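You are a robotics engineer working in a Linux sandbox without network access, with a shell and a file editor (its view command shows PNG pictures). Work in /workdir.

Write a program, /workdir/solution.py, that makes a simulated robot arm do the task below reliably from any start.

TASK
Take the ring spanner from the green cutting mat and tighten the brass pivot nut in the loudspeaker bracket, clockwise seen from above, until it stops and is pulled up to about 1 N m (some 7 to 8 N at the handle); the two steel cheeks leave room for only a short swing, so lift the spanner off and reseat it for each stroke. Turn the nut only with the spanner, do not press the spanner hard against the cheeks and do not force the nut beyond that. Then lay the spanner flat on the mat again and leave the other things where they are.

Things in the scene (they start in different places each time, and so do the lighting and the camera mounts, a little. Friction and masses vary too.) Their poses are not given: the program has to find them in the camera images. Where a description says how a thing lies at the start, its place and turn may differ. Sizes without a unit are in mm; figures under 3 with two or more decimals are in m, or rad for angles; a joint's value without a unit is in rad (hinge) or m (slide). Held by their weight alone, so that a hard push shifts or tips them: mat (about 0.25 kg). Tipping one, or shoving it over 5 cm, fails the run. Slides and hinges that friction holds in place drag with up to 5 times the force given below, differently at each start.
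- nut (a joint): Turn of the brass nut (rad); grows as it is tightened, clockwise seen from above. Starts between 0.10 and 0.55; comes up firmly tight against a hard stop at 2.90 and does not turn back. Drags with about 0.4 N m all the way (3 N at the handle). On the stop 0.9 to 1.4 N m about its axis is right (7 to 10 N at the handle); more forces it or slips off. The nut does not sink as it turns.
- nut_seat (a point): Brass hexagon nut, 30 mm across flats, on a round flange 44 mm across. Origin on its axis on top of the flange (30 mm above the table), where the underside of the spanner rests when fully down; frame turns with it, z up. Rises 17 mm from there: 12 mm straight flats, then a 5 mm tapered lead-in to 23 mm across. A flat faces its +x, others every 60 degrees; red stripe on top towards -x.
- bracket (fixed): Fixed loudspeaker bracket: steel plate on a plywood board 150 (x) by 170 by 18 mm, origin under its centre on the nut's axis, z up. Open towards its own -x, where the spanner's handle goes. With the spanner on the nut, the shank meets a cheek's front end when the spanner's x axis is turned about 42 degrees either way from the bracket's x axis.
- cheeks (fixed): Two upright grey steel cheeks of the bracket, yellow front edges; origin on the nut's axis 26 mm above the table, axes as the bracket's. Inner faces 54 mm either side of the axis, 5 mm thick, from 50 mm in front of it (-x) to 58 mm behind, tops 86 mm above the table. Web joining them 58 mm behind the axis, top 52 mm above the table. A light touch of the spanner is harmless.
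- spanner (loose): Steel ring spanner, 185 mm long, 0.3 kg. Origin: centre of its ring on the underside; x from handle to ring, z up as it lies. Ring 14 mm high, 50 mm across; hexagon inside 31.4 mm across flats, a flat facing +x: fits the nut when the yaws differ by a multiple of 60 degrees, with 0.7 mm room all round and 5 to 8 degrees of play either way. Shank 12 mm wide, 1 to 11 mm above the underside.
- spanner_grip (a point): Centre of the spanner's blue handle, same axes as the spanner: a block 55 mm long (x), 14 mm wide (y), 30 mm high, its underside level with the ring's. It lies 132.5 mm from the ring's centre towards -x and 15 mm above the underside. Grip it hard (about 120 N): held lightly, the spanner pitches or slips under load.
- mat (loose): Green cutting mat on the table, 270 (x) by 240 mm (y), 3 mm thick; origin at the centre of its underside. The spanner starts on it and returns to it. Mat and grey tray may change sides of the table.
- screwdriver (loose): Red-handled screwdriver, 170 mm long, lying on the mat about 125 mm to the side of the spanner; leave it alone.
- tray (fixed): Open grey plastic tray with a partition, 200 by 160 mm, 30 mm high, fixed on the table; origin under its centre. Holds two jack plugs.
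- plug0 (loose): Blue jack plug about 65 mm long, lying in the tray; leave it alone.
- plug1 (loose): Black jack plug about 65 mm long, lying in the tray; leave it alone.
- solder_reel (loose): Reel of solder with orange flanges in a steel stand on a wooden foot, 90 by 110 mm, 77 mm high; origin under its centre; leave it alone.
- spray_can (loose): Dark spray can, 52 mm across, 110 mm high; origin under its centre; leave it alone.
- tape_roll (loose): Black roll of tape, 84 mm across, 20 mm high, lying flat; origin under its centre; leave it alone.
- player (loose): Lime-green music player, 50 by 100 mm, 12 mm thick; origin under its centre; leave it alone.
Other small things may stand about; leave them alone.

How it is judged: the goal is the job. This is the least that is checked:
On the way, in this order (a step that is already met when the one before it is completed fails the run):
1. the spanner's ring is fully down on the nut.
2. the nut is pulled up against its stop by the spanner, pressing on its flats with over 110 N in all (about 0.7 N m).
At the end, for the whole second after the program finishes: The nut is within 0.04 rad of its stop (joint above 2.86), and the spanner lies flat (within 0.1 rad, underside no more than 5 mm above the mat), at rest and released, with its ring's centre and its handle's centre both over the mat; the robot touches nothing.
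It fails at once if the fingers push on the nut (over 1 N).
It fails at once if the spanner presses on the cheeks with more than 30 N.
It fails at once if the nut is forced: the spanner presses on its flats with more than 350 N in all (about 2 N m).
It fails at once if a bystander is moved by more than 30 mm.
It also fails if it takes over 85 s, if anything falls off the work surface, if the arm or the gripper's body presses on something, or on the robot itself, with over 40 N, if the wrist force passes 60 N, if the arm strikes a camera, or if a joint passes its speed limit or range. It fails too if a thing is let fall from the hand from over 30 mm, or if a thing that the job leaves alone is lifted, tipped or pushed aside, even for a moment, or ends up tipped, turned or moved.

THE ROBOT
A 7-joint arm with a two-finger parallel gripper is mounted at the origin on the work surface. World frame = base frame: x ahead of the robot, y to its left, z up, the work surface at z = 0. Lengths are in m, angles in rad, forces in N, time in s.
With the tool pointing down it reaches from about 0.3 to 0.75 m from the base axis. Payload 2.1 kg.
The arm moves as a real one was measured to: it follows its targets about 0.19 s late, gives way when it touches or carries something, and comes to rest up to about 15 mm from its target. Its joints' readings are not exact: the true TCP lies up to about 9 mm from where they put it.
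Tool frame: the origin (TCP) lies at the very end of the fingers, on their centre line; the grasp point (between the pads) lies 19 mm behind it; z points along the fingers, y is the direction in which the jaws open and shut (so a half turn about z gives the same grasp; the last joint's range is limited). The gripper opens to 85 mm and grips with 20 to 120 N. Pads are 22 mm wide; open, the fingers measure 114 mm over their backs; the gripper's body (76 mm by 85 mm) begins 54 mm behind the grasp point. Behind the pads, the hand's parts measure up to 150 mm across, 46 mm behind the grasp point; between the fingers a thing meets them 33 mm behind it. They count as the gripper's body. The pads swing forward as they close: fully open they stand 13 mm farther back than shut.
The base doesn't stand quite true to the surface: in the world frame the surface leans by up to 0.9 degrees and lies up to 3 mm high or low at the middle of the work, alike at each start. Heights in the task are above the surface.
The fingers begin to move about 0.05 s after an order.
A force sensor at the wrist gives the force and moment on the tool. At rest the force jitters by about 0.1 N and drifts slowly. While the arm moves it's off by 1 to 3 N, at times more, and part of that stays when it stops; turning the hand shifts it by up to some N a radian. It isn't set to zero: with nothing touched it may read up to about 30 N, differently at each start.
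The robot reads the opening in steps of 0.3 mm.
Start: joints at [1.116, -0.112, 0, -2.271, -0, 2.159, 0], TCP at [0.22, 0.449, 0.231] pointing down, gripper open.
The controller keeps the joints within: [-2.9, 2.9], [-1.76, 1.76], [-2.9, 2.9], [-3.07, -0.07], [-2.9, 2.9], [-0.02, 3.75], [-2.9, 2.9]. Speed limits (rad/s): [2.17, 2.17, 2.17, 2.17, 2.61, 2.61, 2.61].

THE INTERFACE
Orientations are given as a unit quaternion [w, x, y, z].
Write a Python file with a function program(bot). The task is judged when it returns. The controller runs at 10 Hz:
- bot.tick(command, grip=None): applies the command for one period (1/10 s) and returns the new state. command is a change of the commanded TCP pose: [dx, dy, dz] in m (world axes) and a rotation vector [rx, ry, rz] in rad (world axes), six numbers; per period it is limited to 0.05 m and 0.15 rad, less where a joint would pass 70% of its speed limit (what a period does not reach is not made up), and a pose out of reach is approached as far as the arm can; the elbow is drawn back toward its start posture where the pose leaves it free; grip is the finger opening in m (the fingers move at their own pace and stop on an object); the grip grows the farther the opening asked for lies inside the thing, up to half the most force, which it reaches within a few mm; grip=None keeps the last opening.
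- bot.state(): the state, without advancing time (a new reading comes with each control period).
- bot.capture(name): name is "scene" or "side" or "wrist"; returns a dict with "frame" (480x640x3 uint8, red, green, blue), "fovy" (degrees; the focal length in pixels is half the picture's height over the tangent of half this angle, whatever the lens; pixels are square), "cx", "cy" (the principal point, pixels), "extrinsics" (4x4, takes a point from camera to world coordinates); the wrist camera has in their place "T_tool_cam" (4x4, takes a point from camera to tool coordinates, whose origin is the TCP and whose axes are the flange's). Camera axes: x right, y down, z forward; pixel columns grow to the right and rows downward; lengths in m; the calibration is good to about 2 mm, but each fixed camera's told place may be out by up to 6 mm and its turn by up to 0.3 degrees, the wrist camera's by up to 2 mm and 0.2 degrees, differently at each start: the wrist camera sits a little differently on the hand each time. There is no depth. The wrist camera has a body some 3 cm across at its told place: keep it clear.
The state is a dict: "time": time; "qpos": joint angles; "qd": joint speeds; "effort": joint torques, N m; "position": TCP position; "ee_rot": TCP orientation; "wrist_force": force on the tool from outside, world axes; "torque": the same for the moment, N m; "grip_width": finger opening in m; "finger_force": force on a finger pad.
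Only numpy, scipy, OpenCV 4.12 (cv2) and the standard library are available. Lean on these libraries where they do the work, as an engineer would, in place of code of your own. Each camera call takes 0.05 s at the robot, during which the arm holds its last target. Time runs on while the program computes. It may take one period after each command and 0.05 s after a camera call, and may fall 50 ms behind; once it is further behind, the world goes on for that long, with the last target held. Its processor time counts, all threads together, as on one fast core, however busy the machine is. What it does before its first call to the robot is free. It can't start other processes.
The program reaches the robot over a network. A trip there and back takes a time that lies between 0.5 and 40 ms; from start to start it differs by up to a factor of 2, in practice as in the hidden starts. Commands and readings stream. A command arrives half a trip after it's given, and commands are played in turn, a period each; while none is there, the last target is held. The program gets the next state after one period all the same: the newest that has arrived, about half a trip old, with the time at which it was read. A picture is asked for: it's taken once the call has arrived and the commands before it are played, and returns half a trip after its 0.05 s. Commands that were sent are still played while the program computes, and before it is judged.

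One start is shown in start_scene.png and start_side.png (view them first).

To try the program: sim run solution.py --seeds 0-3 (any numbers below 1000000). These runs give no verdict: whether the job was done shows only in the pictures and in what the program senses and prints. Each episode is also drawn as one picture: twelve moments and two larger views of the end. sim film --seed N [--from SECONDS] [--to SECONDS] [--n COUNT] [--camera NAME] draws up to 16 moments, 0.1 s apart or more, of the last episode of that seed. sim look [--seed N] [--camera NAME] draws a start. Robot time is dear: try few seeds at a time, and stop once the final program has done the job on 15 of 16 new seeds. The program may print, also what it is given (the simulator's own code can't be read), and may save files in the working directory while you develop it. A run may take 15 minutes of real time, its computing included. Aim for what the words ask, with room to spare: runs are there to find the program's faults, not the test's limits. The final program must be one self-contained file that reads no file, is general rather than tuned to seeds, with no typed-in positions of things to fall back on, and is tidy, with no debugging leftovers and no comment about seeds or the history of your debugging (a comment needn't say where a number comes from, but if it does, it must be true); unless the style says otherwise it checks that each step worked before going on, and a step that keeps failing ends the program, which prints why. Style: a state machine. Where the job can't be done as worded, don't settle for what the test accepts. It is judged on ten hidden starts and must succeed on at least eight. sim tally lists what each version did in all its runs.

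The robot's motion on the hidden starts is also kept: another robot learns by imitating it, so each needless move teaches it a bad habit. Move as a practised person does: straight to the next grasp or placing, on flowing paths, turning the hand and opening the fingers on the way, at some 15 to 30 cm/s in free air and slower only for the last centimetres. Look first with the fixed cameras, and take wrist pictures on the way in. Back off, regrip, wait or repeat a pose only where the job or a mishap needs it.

View /workdir/start_scene.png

View /workdir/start_side.png

```bash
cd /workdir; ls -la; sim --help; sim run --help; sim look --help; sim film --help; nproc; python3 -c "import matplotlib; print(1)"
```

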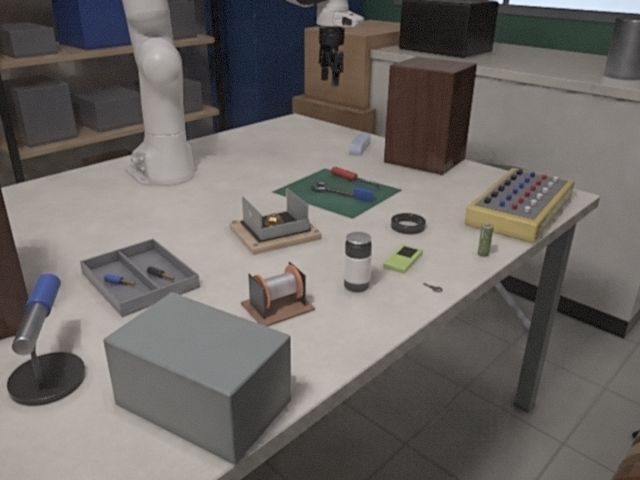

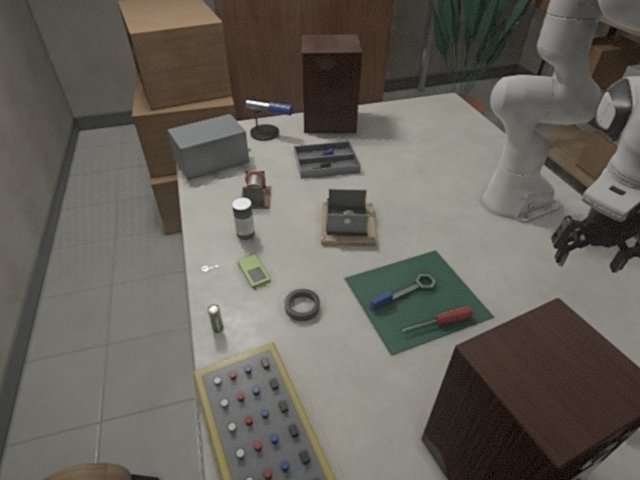

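```text
total 820
drwxr-xr-x  3 agent agent   4096 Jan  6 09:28 .
drwxr-xr-x 23 root  root    4096 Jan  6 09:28 ..
drwxr-xr-x  2 agent agent   4096 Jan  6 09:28 pics
-rw-r--r--  1 agent agent 413281 Jan  1  1970 start_scene.png
-rw-r--r--  1 agent agent 410890 Jan  1  1970 start_side.png
usage: sim [-h] {run,look,film,tally} ...

positional arguments:
  {run,look,film,tally}

options:
  -h, --help            show this help message and exit
usage: sim run [-h] [--seeds SEEDS] [--film] program

positional arguments:
  program

options:
  -h, --help     show this help message and exit
  --seeds SEEDS
  --film
usage: sim look [-h] [--seed SEED] [--camera CAMERA]

options:
  -h, --help       show this help message and exit
  --seed SEED
  --camera CAMERA
usage: sim film [-h] [--seed SEED] [--from START] [--to STOP] [--n N]
                [--camera CAMERA]

options:
  -h, --help       show this help message and exit
  --seed SEED
  --from START
  --to STOP
  --n N
  --camera CAMERA
4
Traceback (most recent call last):
  File "<string>", line 1, in <module>
    import matplotlib; print(1)
    ^^^^^^^^^^^^^^^^^
ModuleNotFoundError: No module named 'matplotlib'
```

```bash
cd /workdir; mkdir -p d; cat > cap.py <<'E'
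import numpy as np, pickle, time, os
def program(bot):
    s=bot.state()
    out={n:bot.capture(n) for n in ("scene","side","wrist")}
    out['state']=s
    k=len([f for f in os.listdir('/workdir/d') if f.startswith('cap')])
    pickle.dump(out,open(f'/workdir/d/cap{k}.pkl','wb'))
    if k==0:
        print(s)
    for n in ("scene","side","wrist"):
        print(n,{a:np.round(b,3).tolist() for a,b in out[n].items() if a!='frame'})
E
sim run cap.py --seeds 0-7; ls d pics; sim tally
```

```text
seed 0: ran (1.47 s)
  peaks (forces smoothed over 0.04 s; joint_speed as a share of its limit): {'wrist_N': 0.04, 'joint_speed': 0.0}
  printed:
    scene {'fovy': 45.503, 'cx': 314.382, 'cy': 225.119, 'extrinsics': [[0.738, 0.302, -0.604, 1.366], [0.675, -0.316, 0.667, -0.845], [0.01, -0.9, -0.437, 0.612], [0.0, 0.0, 0.0, 1.0]]}
    side {'fovy': 57.461, 'cx': 314.232, 'cy': 232.619, 'extrinsics': [[-0.965, 0.161, -0.207, 0.839], [0.262, 0.621, -0.739, 0.843], [0.01, -0.767, -0.641, 0.784], [0.0, 0.0, 0.0, 1.0]]}
    wrist {'fovy': 59.989, 'cx': 320.023, 'cy': 240.454, 'T_tool_cam': [[-0.002, 0.95, 0.311, -0.08], [-1.0, -0.002, -0.001, 0.002], [-0.001, -0.311, 0.95, -0.141], [0.0, 0.0, 0.0, 1.0]]}
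seed 1: ran (1.47 s)
  peaks (forces smoothed over 0.04 s; joint_speed as a share of its limit): {'wrist_N': 0.04, 'joint_speed': 0.0}
  printed:
    scene {'fovy': 45.503, 'cx': 314.382, 'cy': 225.119, 'extrinsics': [[0.746, 0.284, -0.603, 1.37], [0.666, -0.295, 0.685, -0.867], [0.017, -0.912, -0.41, 0.573], [0.0, 0.0, 0.0, 1.0]]}
    side {'fovy': 57.461, 'cx': 314.232, 'cy': 232.619, 'extrinsics': [[-0.956, 0.207, -0.209, 0.838], [0.293, 0.614, -0.733, 0.857], [-0.024, -0.762, -0.647, 0.798], [0.0, 0.0, 0.0, 1.0]]}
    wrist {'fovy': 59.989, 'cx': 320.023, 'cy': 240.454, 'T_tool_cam': [[-0.002, 0.95, 0.311, -0.08], [-1.0, -0.002, -0.001, 0.002], [-0.001, -0.311, 0.95, -0.141], [0.0, 0.0, 0.0, 1.0]]}
seed 2: ran (1.49 s)
  peaks (forces smoothed over 0.04 s; joint_speed as a share of its limit): {'wrist_N': 0.04, 'joint_speed': 0.0}
  printed:
    {'time': 0.0, 'qpos': array([ 1.11600541e+00, -1.10880834e-01,  3.08271581e-06, -2.27113639e+00,
           -3.01554494e-06,  2.15926059e+00,  9.09827177e-07]), 'qd': array([ 9.15936830e-04,  1.51200266e-03,  1.04198610e-03, -7.71831535e-04,
            1.24561976e-03,  5.31923481e-05,  9.00612081e-05]), 'effort': array([ 1.30342165e-01, -2.64424384e+01,  3.58673284e-02,  2.24596188e+01,
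            5.83760060e-01,  2.45330746e+00,  8.25747427e-03]), 'position': array([0.21955169, 0.44900362, 0.23080833]), 'ee_rot': array([ 2.64622318e-04,  8.48313237e-01,  5.29494480e-01, -4.21266493e-04]), 'wrist_force': array([-0.20853663, -1.94684786, -7.70446432]), 'torque': array([ 0.07880799,  0.10307828, -0.02925061]), 'finger_force': 0.0, 'grip_width': 0.085272}
    scene {'fovy': 45.503, 'cx': 314.382, 'cy': 225.119, 'extrinsics': [[0.735, 0.285, -0.615, 1.386], [0.678, -0.328, 0.658, -0.839], [-0.014, -0.901, -0.434, 0.598], [0.0, 0.0, 0.0, 1.0]]}
    side {'fovy': 57.461, 'cx': 314.232, 'cy': 232.619, 'extrinsics': [[-0.969, 0.164, -0.184, 0.834], [0.246, 0.633, -0.734, 0.861], [-0.004, -0.757, -0.654, 0.82], [0.0, 0.0, 0.0, 1.0]]}
    wrist {'fovy': 59.989, 'cx': 320.023, 'cy': 240.454, 'T_tool_cam': [[-0.002, 0.95, 0.311, -0.08], [-1.0, -0.002, -0.001, 0.002], [-0.001, -0.311, 0.95, -0.141], [0.0, 0.0, 0.0, 1.0]]}
seed 3: ran (1.47 s)
  peaks (forces smoothed over 0.04 s; joint_speed as a share of its limit): {'wrist_N': 0.04, 'joint_speed': 0.0}
  printed:
    scene {'fovy': 45.503, 'cx': 314.382, 'cy': 225.119, 'extrinsics': [[0.735, 0.298, -0.61, 1.385], [0.678, -0.319, 0.662, -0.854], [0.003, -0.9, -0.436, 0.599], [0.0, 0.0, 0.0, 1.0]]}
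    side {'fovy': 57.461, 'cx': 314.232, 'cy': 232.619, 'extrinsics': [[-0.966, 0.162, -0.202, 0.818], [0.258, 0.6, -0.757, 0.867], [-0.001, -0.784, -0.621, 0.784], [0.0, 0.0, 0.0, 1.0]]}
    wrist {'fovy': 59.989, 'cx': 320.023, 'cy': 240.454, 'T_tool_cam': [[-0.002, 0.95, 0.311, -0.08], [-1.0, -0.002, -0.001, 0.002], [-0.001, -0.311, 0.95, -0.141], [0.0, 0.0, 0.0, 1.0]]}
seed 4: ran (1.47 s)
  peaks (forces smoothed over 0.04 s; joint_speed as a share of its limit): {'wrist_N': 0.04, 'joint_speed': 0.0}
  printed:
    scene {'fovy': 45.503, 'cx': 314.382, 'cy': 225.119, 'extrinsics': [[0.729, 0.284, -0.622, 1.383], [0.684, -0.307, 0.661, -0.829], [-0.003, -0.908, -0.418, 0.599], [0.0, 0.0, 0.0, 1.0]]}
    side {'fovy': 57.461, 'cx': 314.232, 'cy': 232.619, 'extrinsics': [[-0.95, 0.203, -0.237, 0.854], [0.312, 0.617, -0.723, 0.83], [-0.0, -0.761, -0.649, 0.813], [0.0, 0.0, 0.0, 1.0]]}
    wrist {'fovy': 59.989, 'cx': 320.023, 'cy': 240.454, 'T_tool_cam': [[-0.002, 0.95, 0.311, -0.08], [-1.0, -0.002, -0.001, 0.002], [-0.001, -0.311, 0.95, -0.141], [0.0, 0.0, 0.0, 1.0]]}
seed 5: ran (1.47 s)
  peaks (forces smoothed over 0.04 s; joint_speed as a share of its limit): {'wrist_N': 0.04, 'joint_speed': 0.0}
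  printed:
    scene {'fovy': 45.503, 'cx': 314.382, 'cy': 225.119, 'extrinsics': [[0.739, 0.303, -0.602, 1.373], [0.673, -0.297, 0.677, -0.857], [0.027, -0.906, -0.423, 0.598], [0.0, 0.0, 0.0, 1.0]]}
    side {'fovy': 57.461, 'cx': 314.232, 'cy': 232.619, 'extrinsics': [[-0.959, 0.199, -0.199, 0.821], [0.281, 0.606, -0.744, 0.854], [-0.027, -0.77, -0.638, 0.803], [0.0, 0.0, 0.0, 1.0]]}
    wrist {'fovy': 59.989, 'cx': 320.023, 'cy': 240.454, 'T_tool_cam': [[-0.002, 0.95, 0.311, -0.08], [-1.0, -0.002, -0.001, 0.002], [-0.001, -0.311, 0.95, -0.141], [0.0, 0.0, 0.0, 1.0]]}
seed 6: ran (1.48 s)
  peaks (forces smoothed over 0.04 s; joint_speed as a share of its limit): {'wrist_N': 0.04, 'joint_speed': 0.0}
  printed:
    scene {'fovy': 45.503, 'cx': 314.382, 'cy': 225.119, 'extrinsics': [[0.741, 0.296, -0.602, 1.368], [0.671, -0.311, 0.673, -0.851], [0.012, -0.903, -0.429, 0.604], [0.0, 0.0, 0.0, 1.0]]}
    side {'fovy': 57.461, 'cx': 314.232, 'cy': 232.619, 'extrinsics': [[-0.96, 0.168, -0.223, 0.839], [0.279, 0.609, -0.743, 0.843], [0.011, -0.776, -0.631, 0.797], [0.0, 0.0, 0.0, 1.0]]}
    wrist {'fovy': 59.989, 'cx': 320.023, 'cy': 240.454, 'T_tool_cam': [[-0.002, 0.95, 0.311, -0.08], [-1.0, -0.002, -0.001, 0.002], [-0.001, -0.311, 0.95, -0.141], [0.0, 0.0, 0.0, 1.0]]}
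seed 7: ran (1.48 s)
  peaks (forces smoothed over 0.04 s; joint_speed as a share of its limit): {'wrist_N': 0.04, 'joint_speed': 0.0}
  printed:
    scene {'fovy': 45.503, 'cx': 314.382, 'cy': 225.119, 'extrinsics': [[0.755, 0.26, -0.602, 1.361], [0.656, -0.325, 0.681, -0.862], [-0.019, -0.909, -0.416, 0.573], [0.0, 0.0, 0.0, 1.0]]}
    side {'fovy': 57.461, 'cx': 314.232, 'cy': 232.619, 'extrinsics': [[-0.954, 0.219, -0.204, 0.82], [0.298, 0.628, -0.719, 0.838], [-0.029, -0.747, -0.665, 0.804], [0.0, 0.0, 0.0, 1.0]]}
    wrist {'fovy': 59.989, 'cx': 320.023, 'cy': 240.454, 'T_tool_cam': [[-0.002, 0.95, 0.311, -0.08], [-1.0, -0.002, -0.001, 0.002], [-0.001, -0.311, 0.95, -0.141], [0.0, 0.0, 0.0, 1.0]]}
8 run
d:
cap0.pkl
cap1.pkl
cap2.pkl
cap3.pkl
cap4.pkl
cap5.pkl
cap6.pkl
cap7.pkl

pics:
version 1, cap.py: 8 runs, on seeds 0-7; peak wrist force 0 N, highest fall 0 mm, largest shift of a thing to be left alone 0 mm
The program as it stands hasn't run.
```

```bash
cd /workdir; cat > v1.py <<'E'
import numpy as np, pickle, cv2
def ld(k): return pickle.load(open(f'd/cap{k}.pkl','rb'))
for n in ('scene','side'):
    ims=[ld(k)[n]['frame'][:,:,::-1] for k in range(8)]
    cv2.imwrite(f'd/{n}.png',np.vstack([np.hstack(ims[0:3]),np.hstack(ims[3:6]),np.hstack(ims[6:8]+[ld(0)['wrist']['frame'][:,:,::-1]])]))
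E
python3 v1.py
```

View /workdir/d/scene.png

View /workdir/d/side.png

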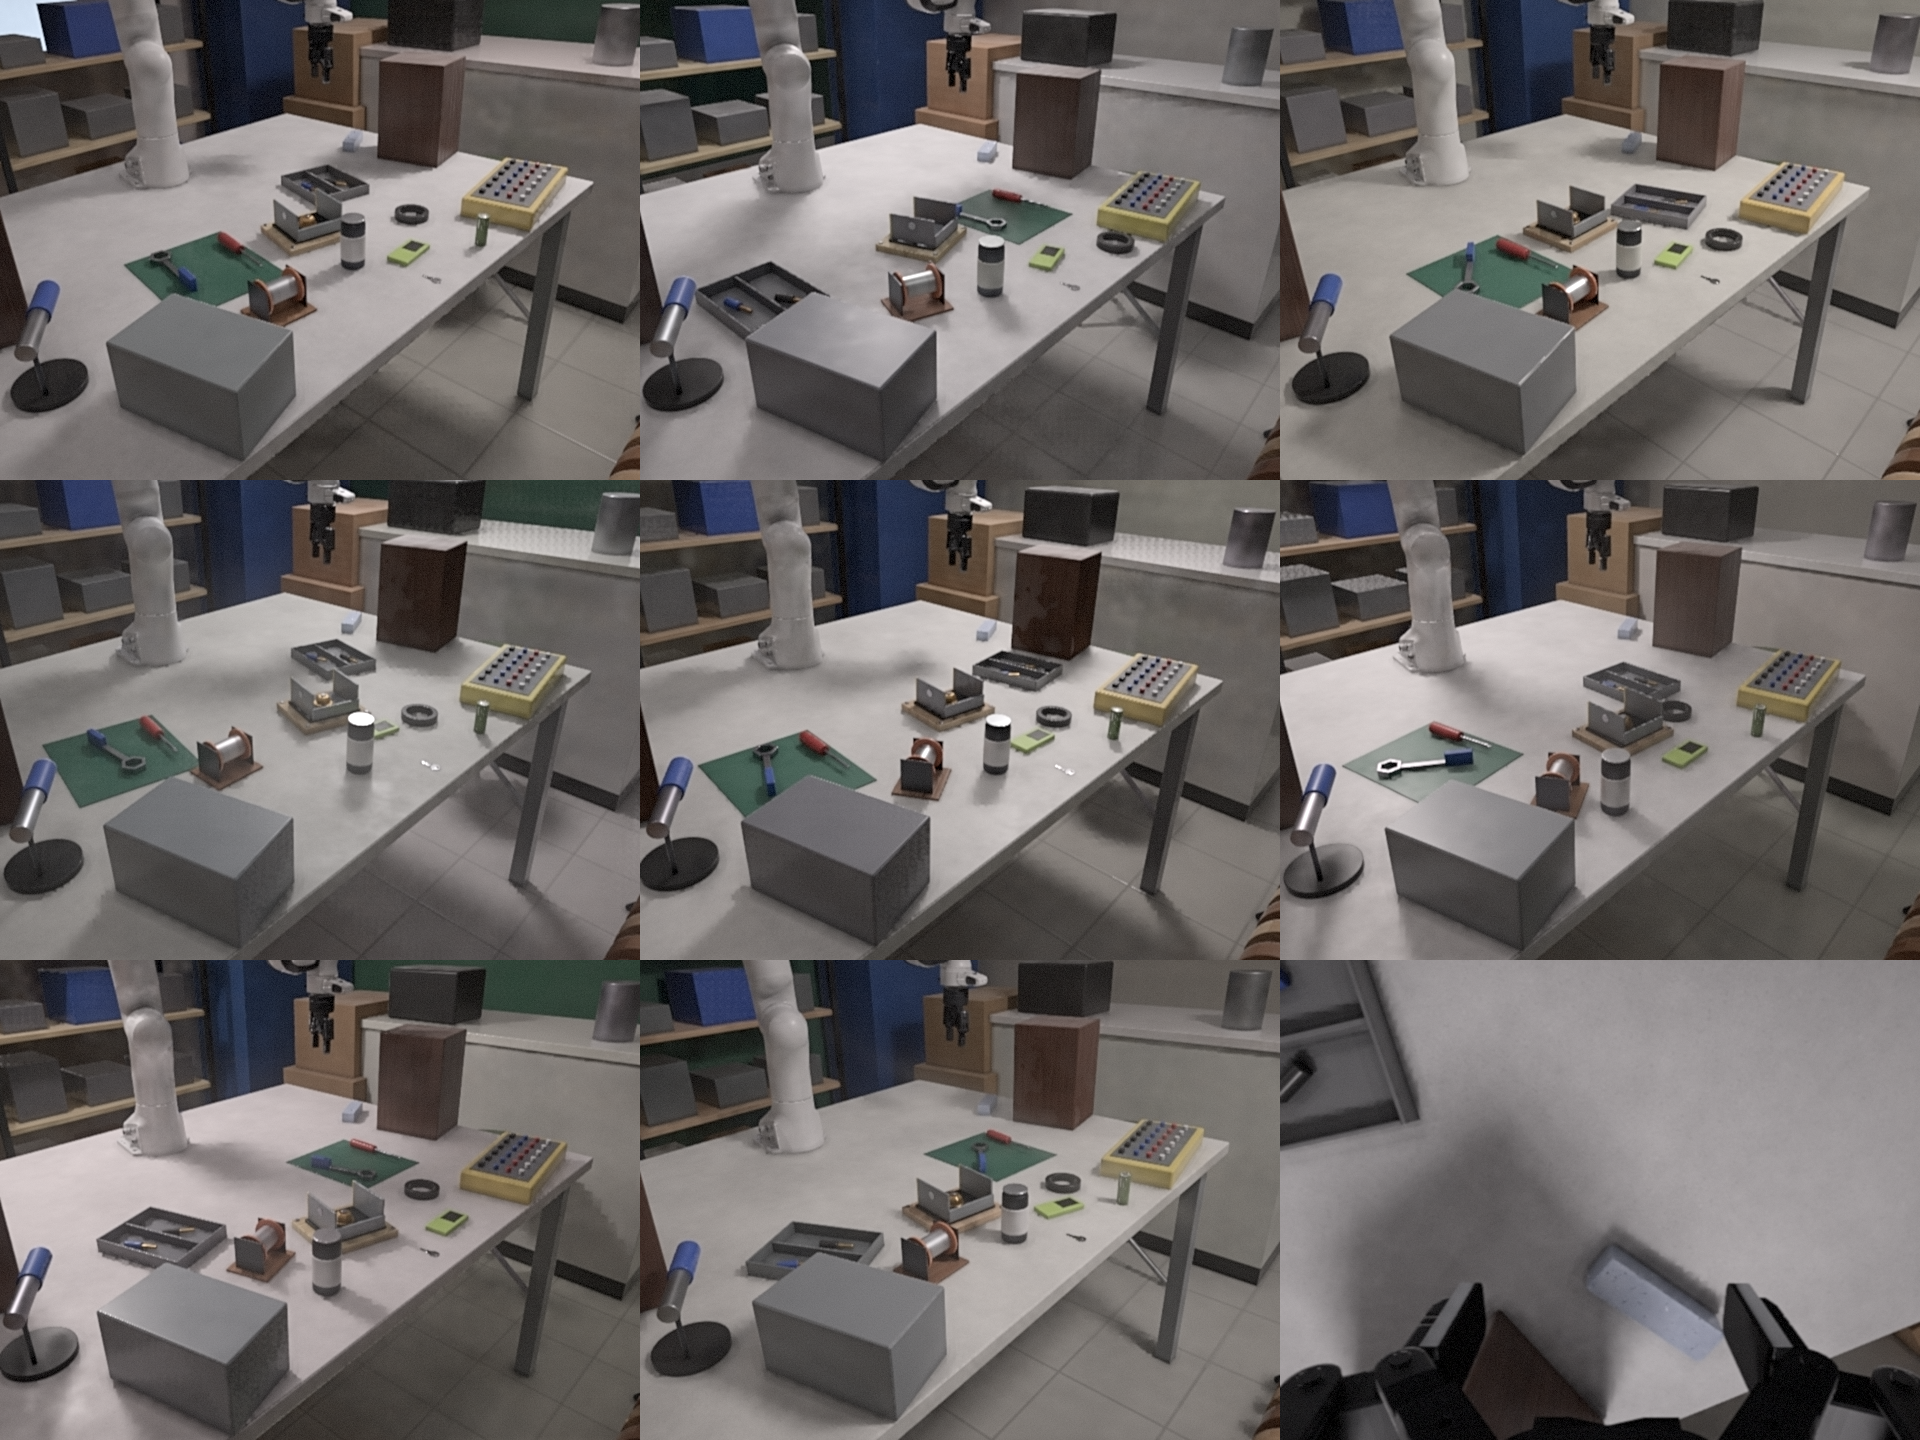

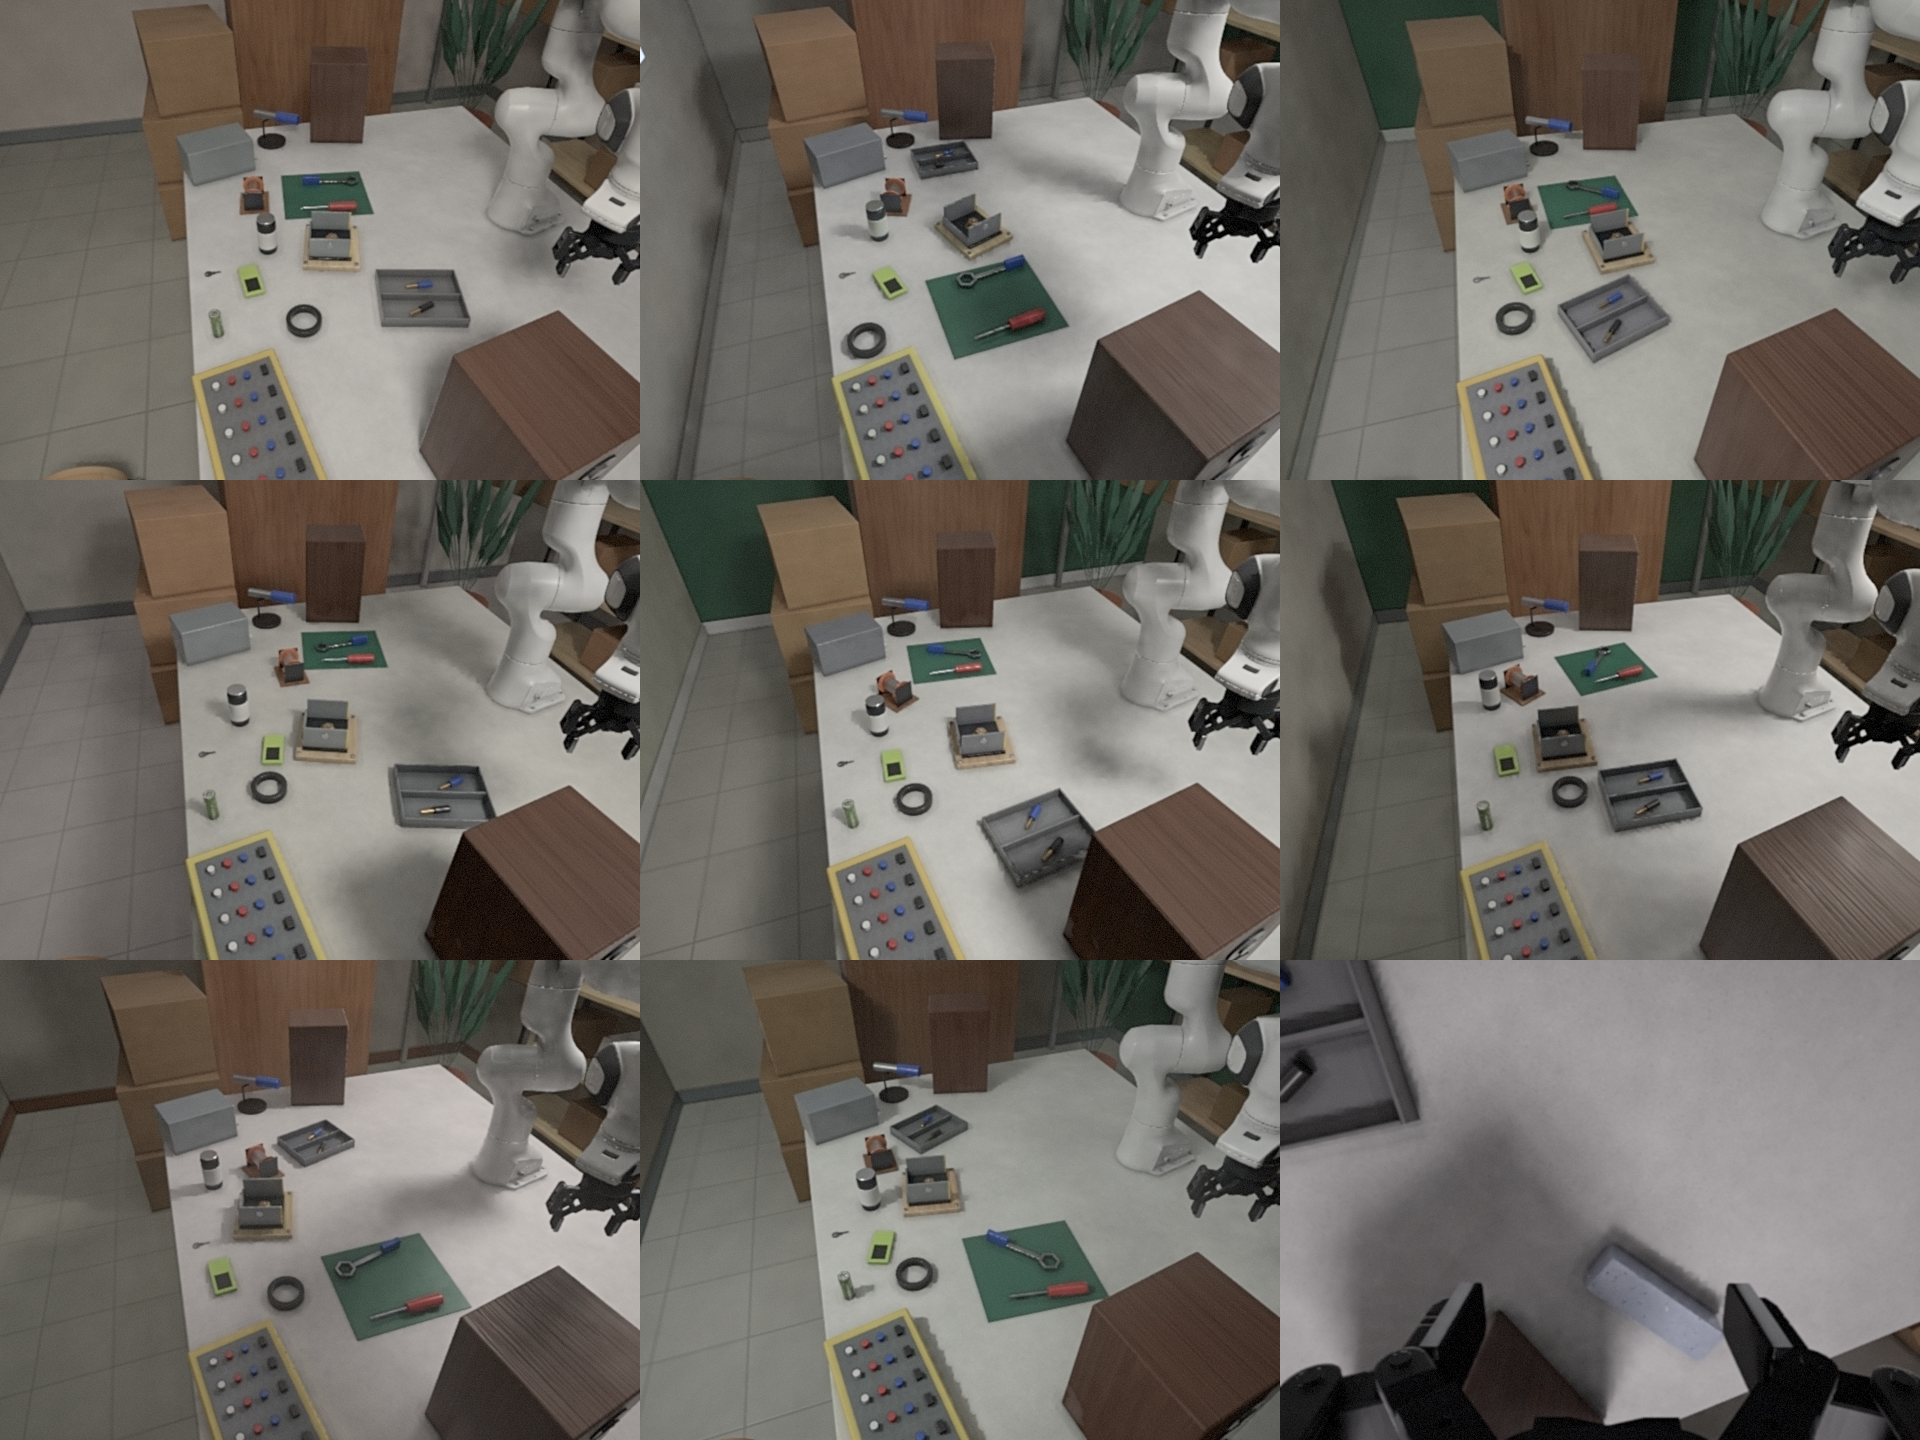

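```bash
cd /workdir; cat > v2.py <<'E'
import numpy as np, pickle, cv2
def ld(k): return pickle.load(open(f'd/cap{k}.pkl','rb'))
def top(c,z,res=0.002):
    f=240/np.tan(np.radians(c['fovy'])/2);T=np.linalg.inv(c['extrinsics'])
    X,Y=np.meshgrid(np.arange(0.25,0.85,res),np.arange(0.55,-0.55,-res))
    P=np.stack([X,Y,X*0+z],-1)@T[:3,:3].T+T[:3,3]
    return cv2.remap(c['frame'][:,:,::-1],(f*P[...,0]/P[...,2]+c['cx']).astype('f4'),(f*P[...,1]/P[...,2]+c['cy']).astype('f4'),cv2.INTER_CUBIC)
rows=[]
for r in range(3):
    rows.append(np.hstack([top(ld(min(k,7))[n],0.01) for k in range(3*r,3*r+3) for n in ('scene','side')]))
cv2.imwrite('d/top.png',np.vstack(rows))
E
python3 v2.py
```

View /workdir/d/top.png

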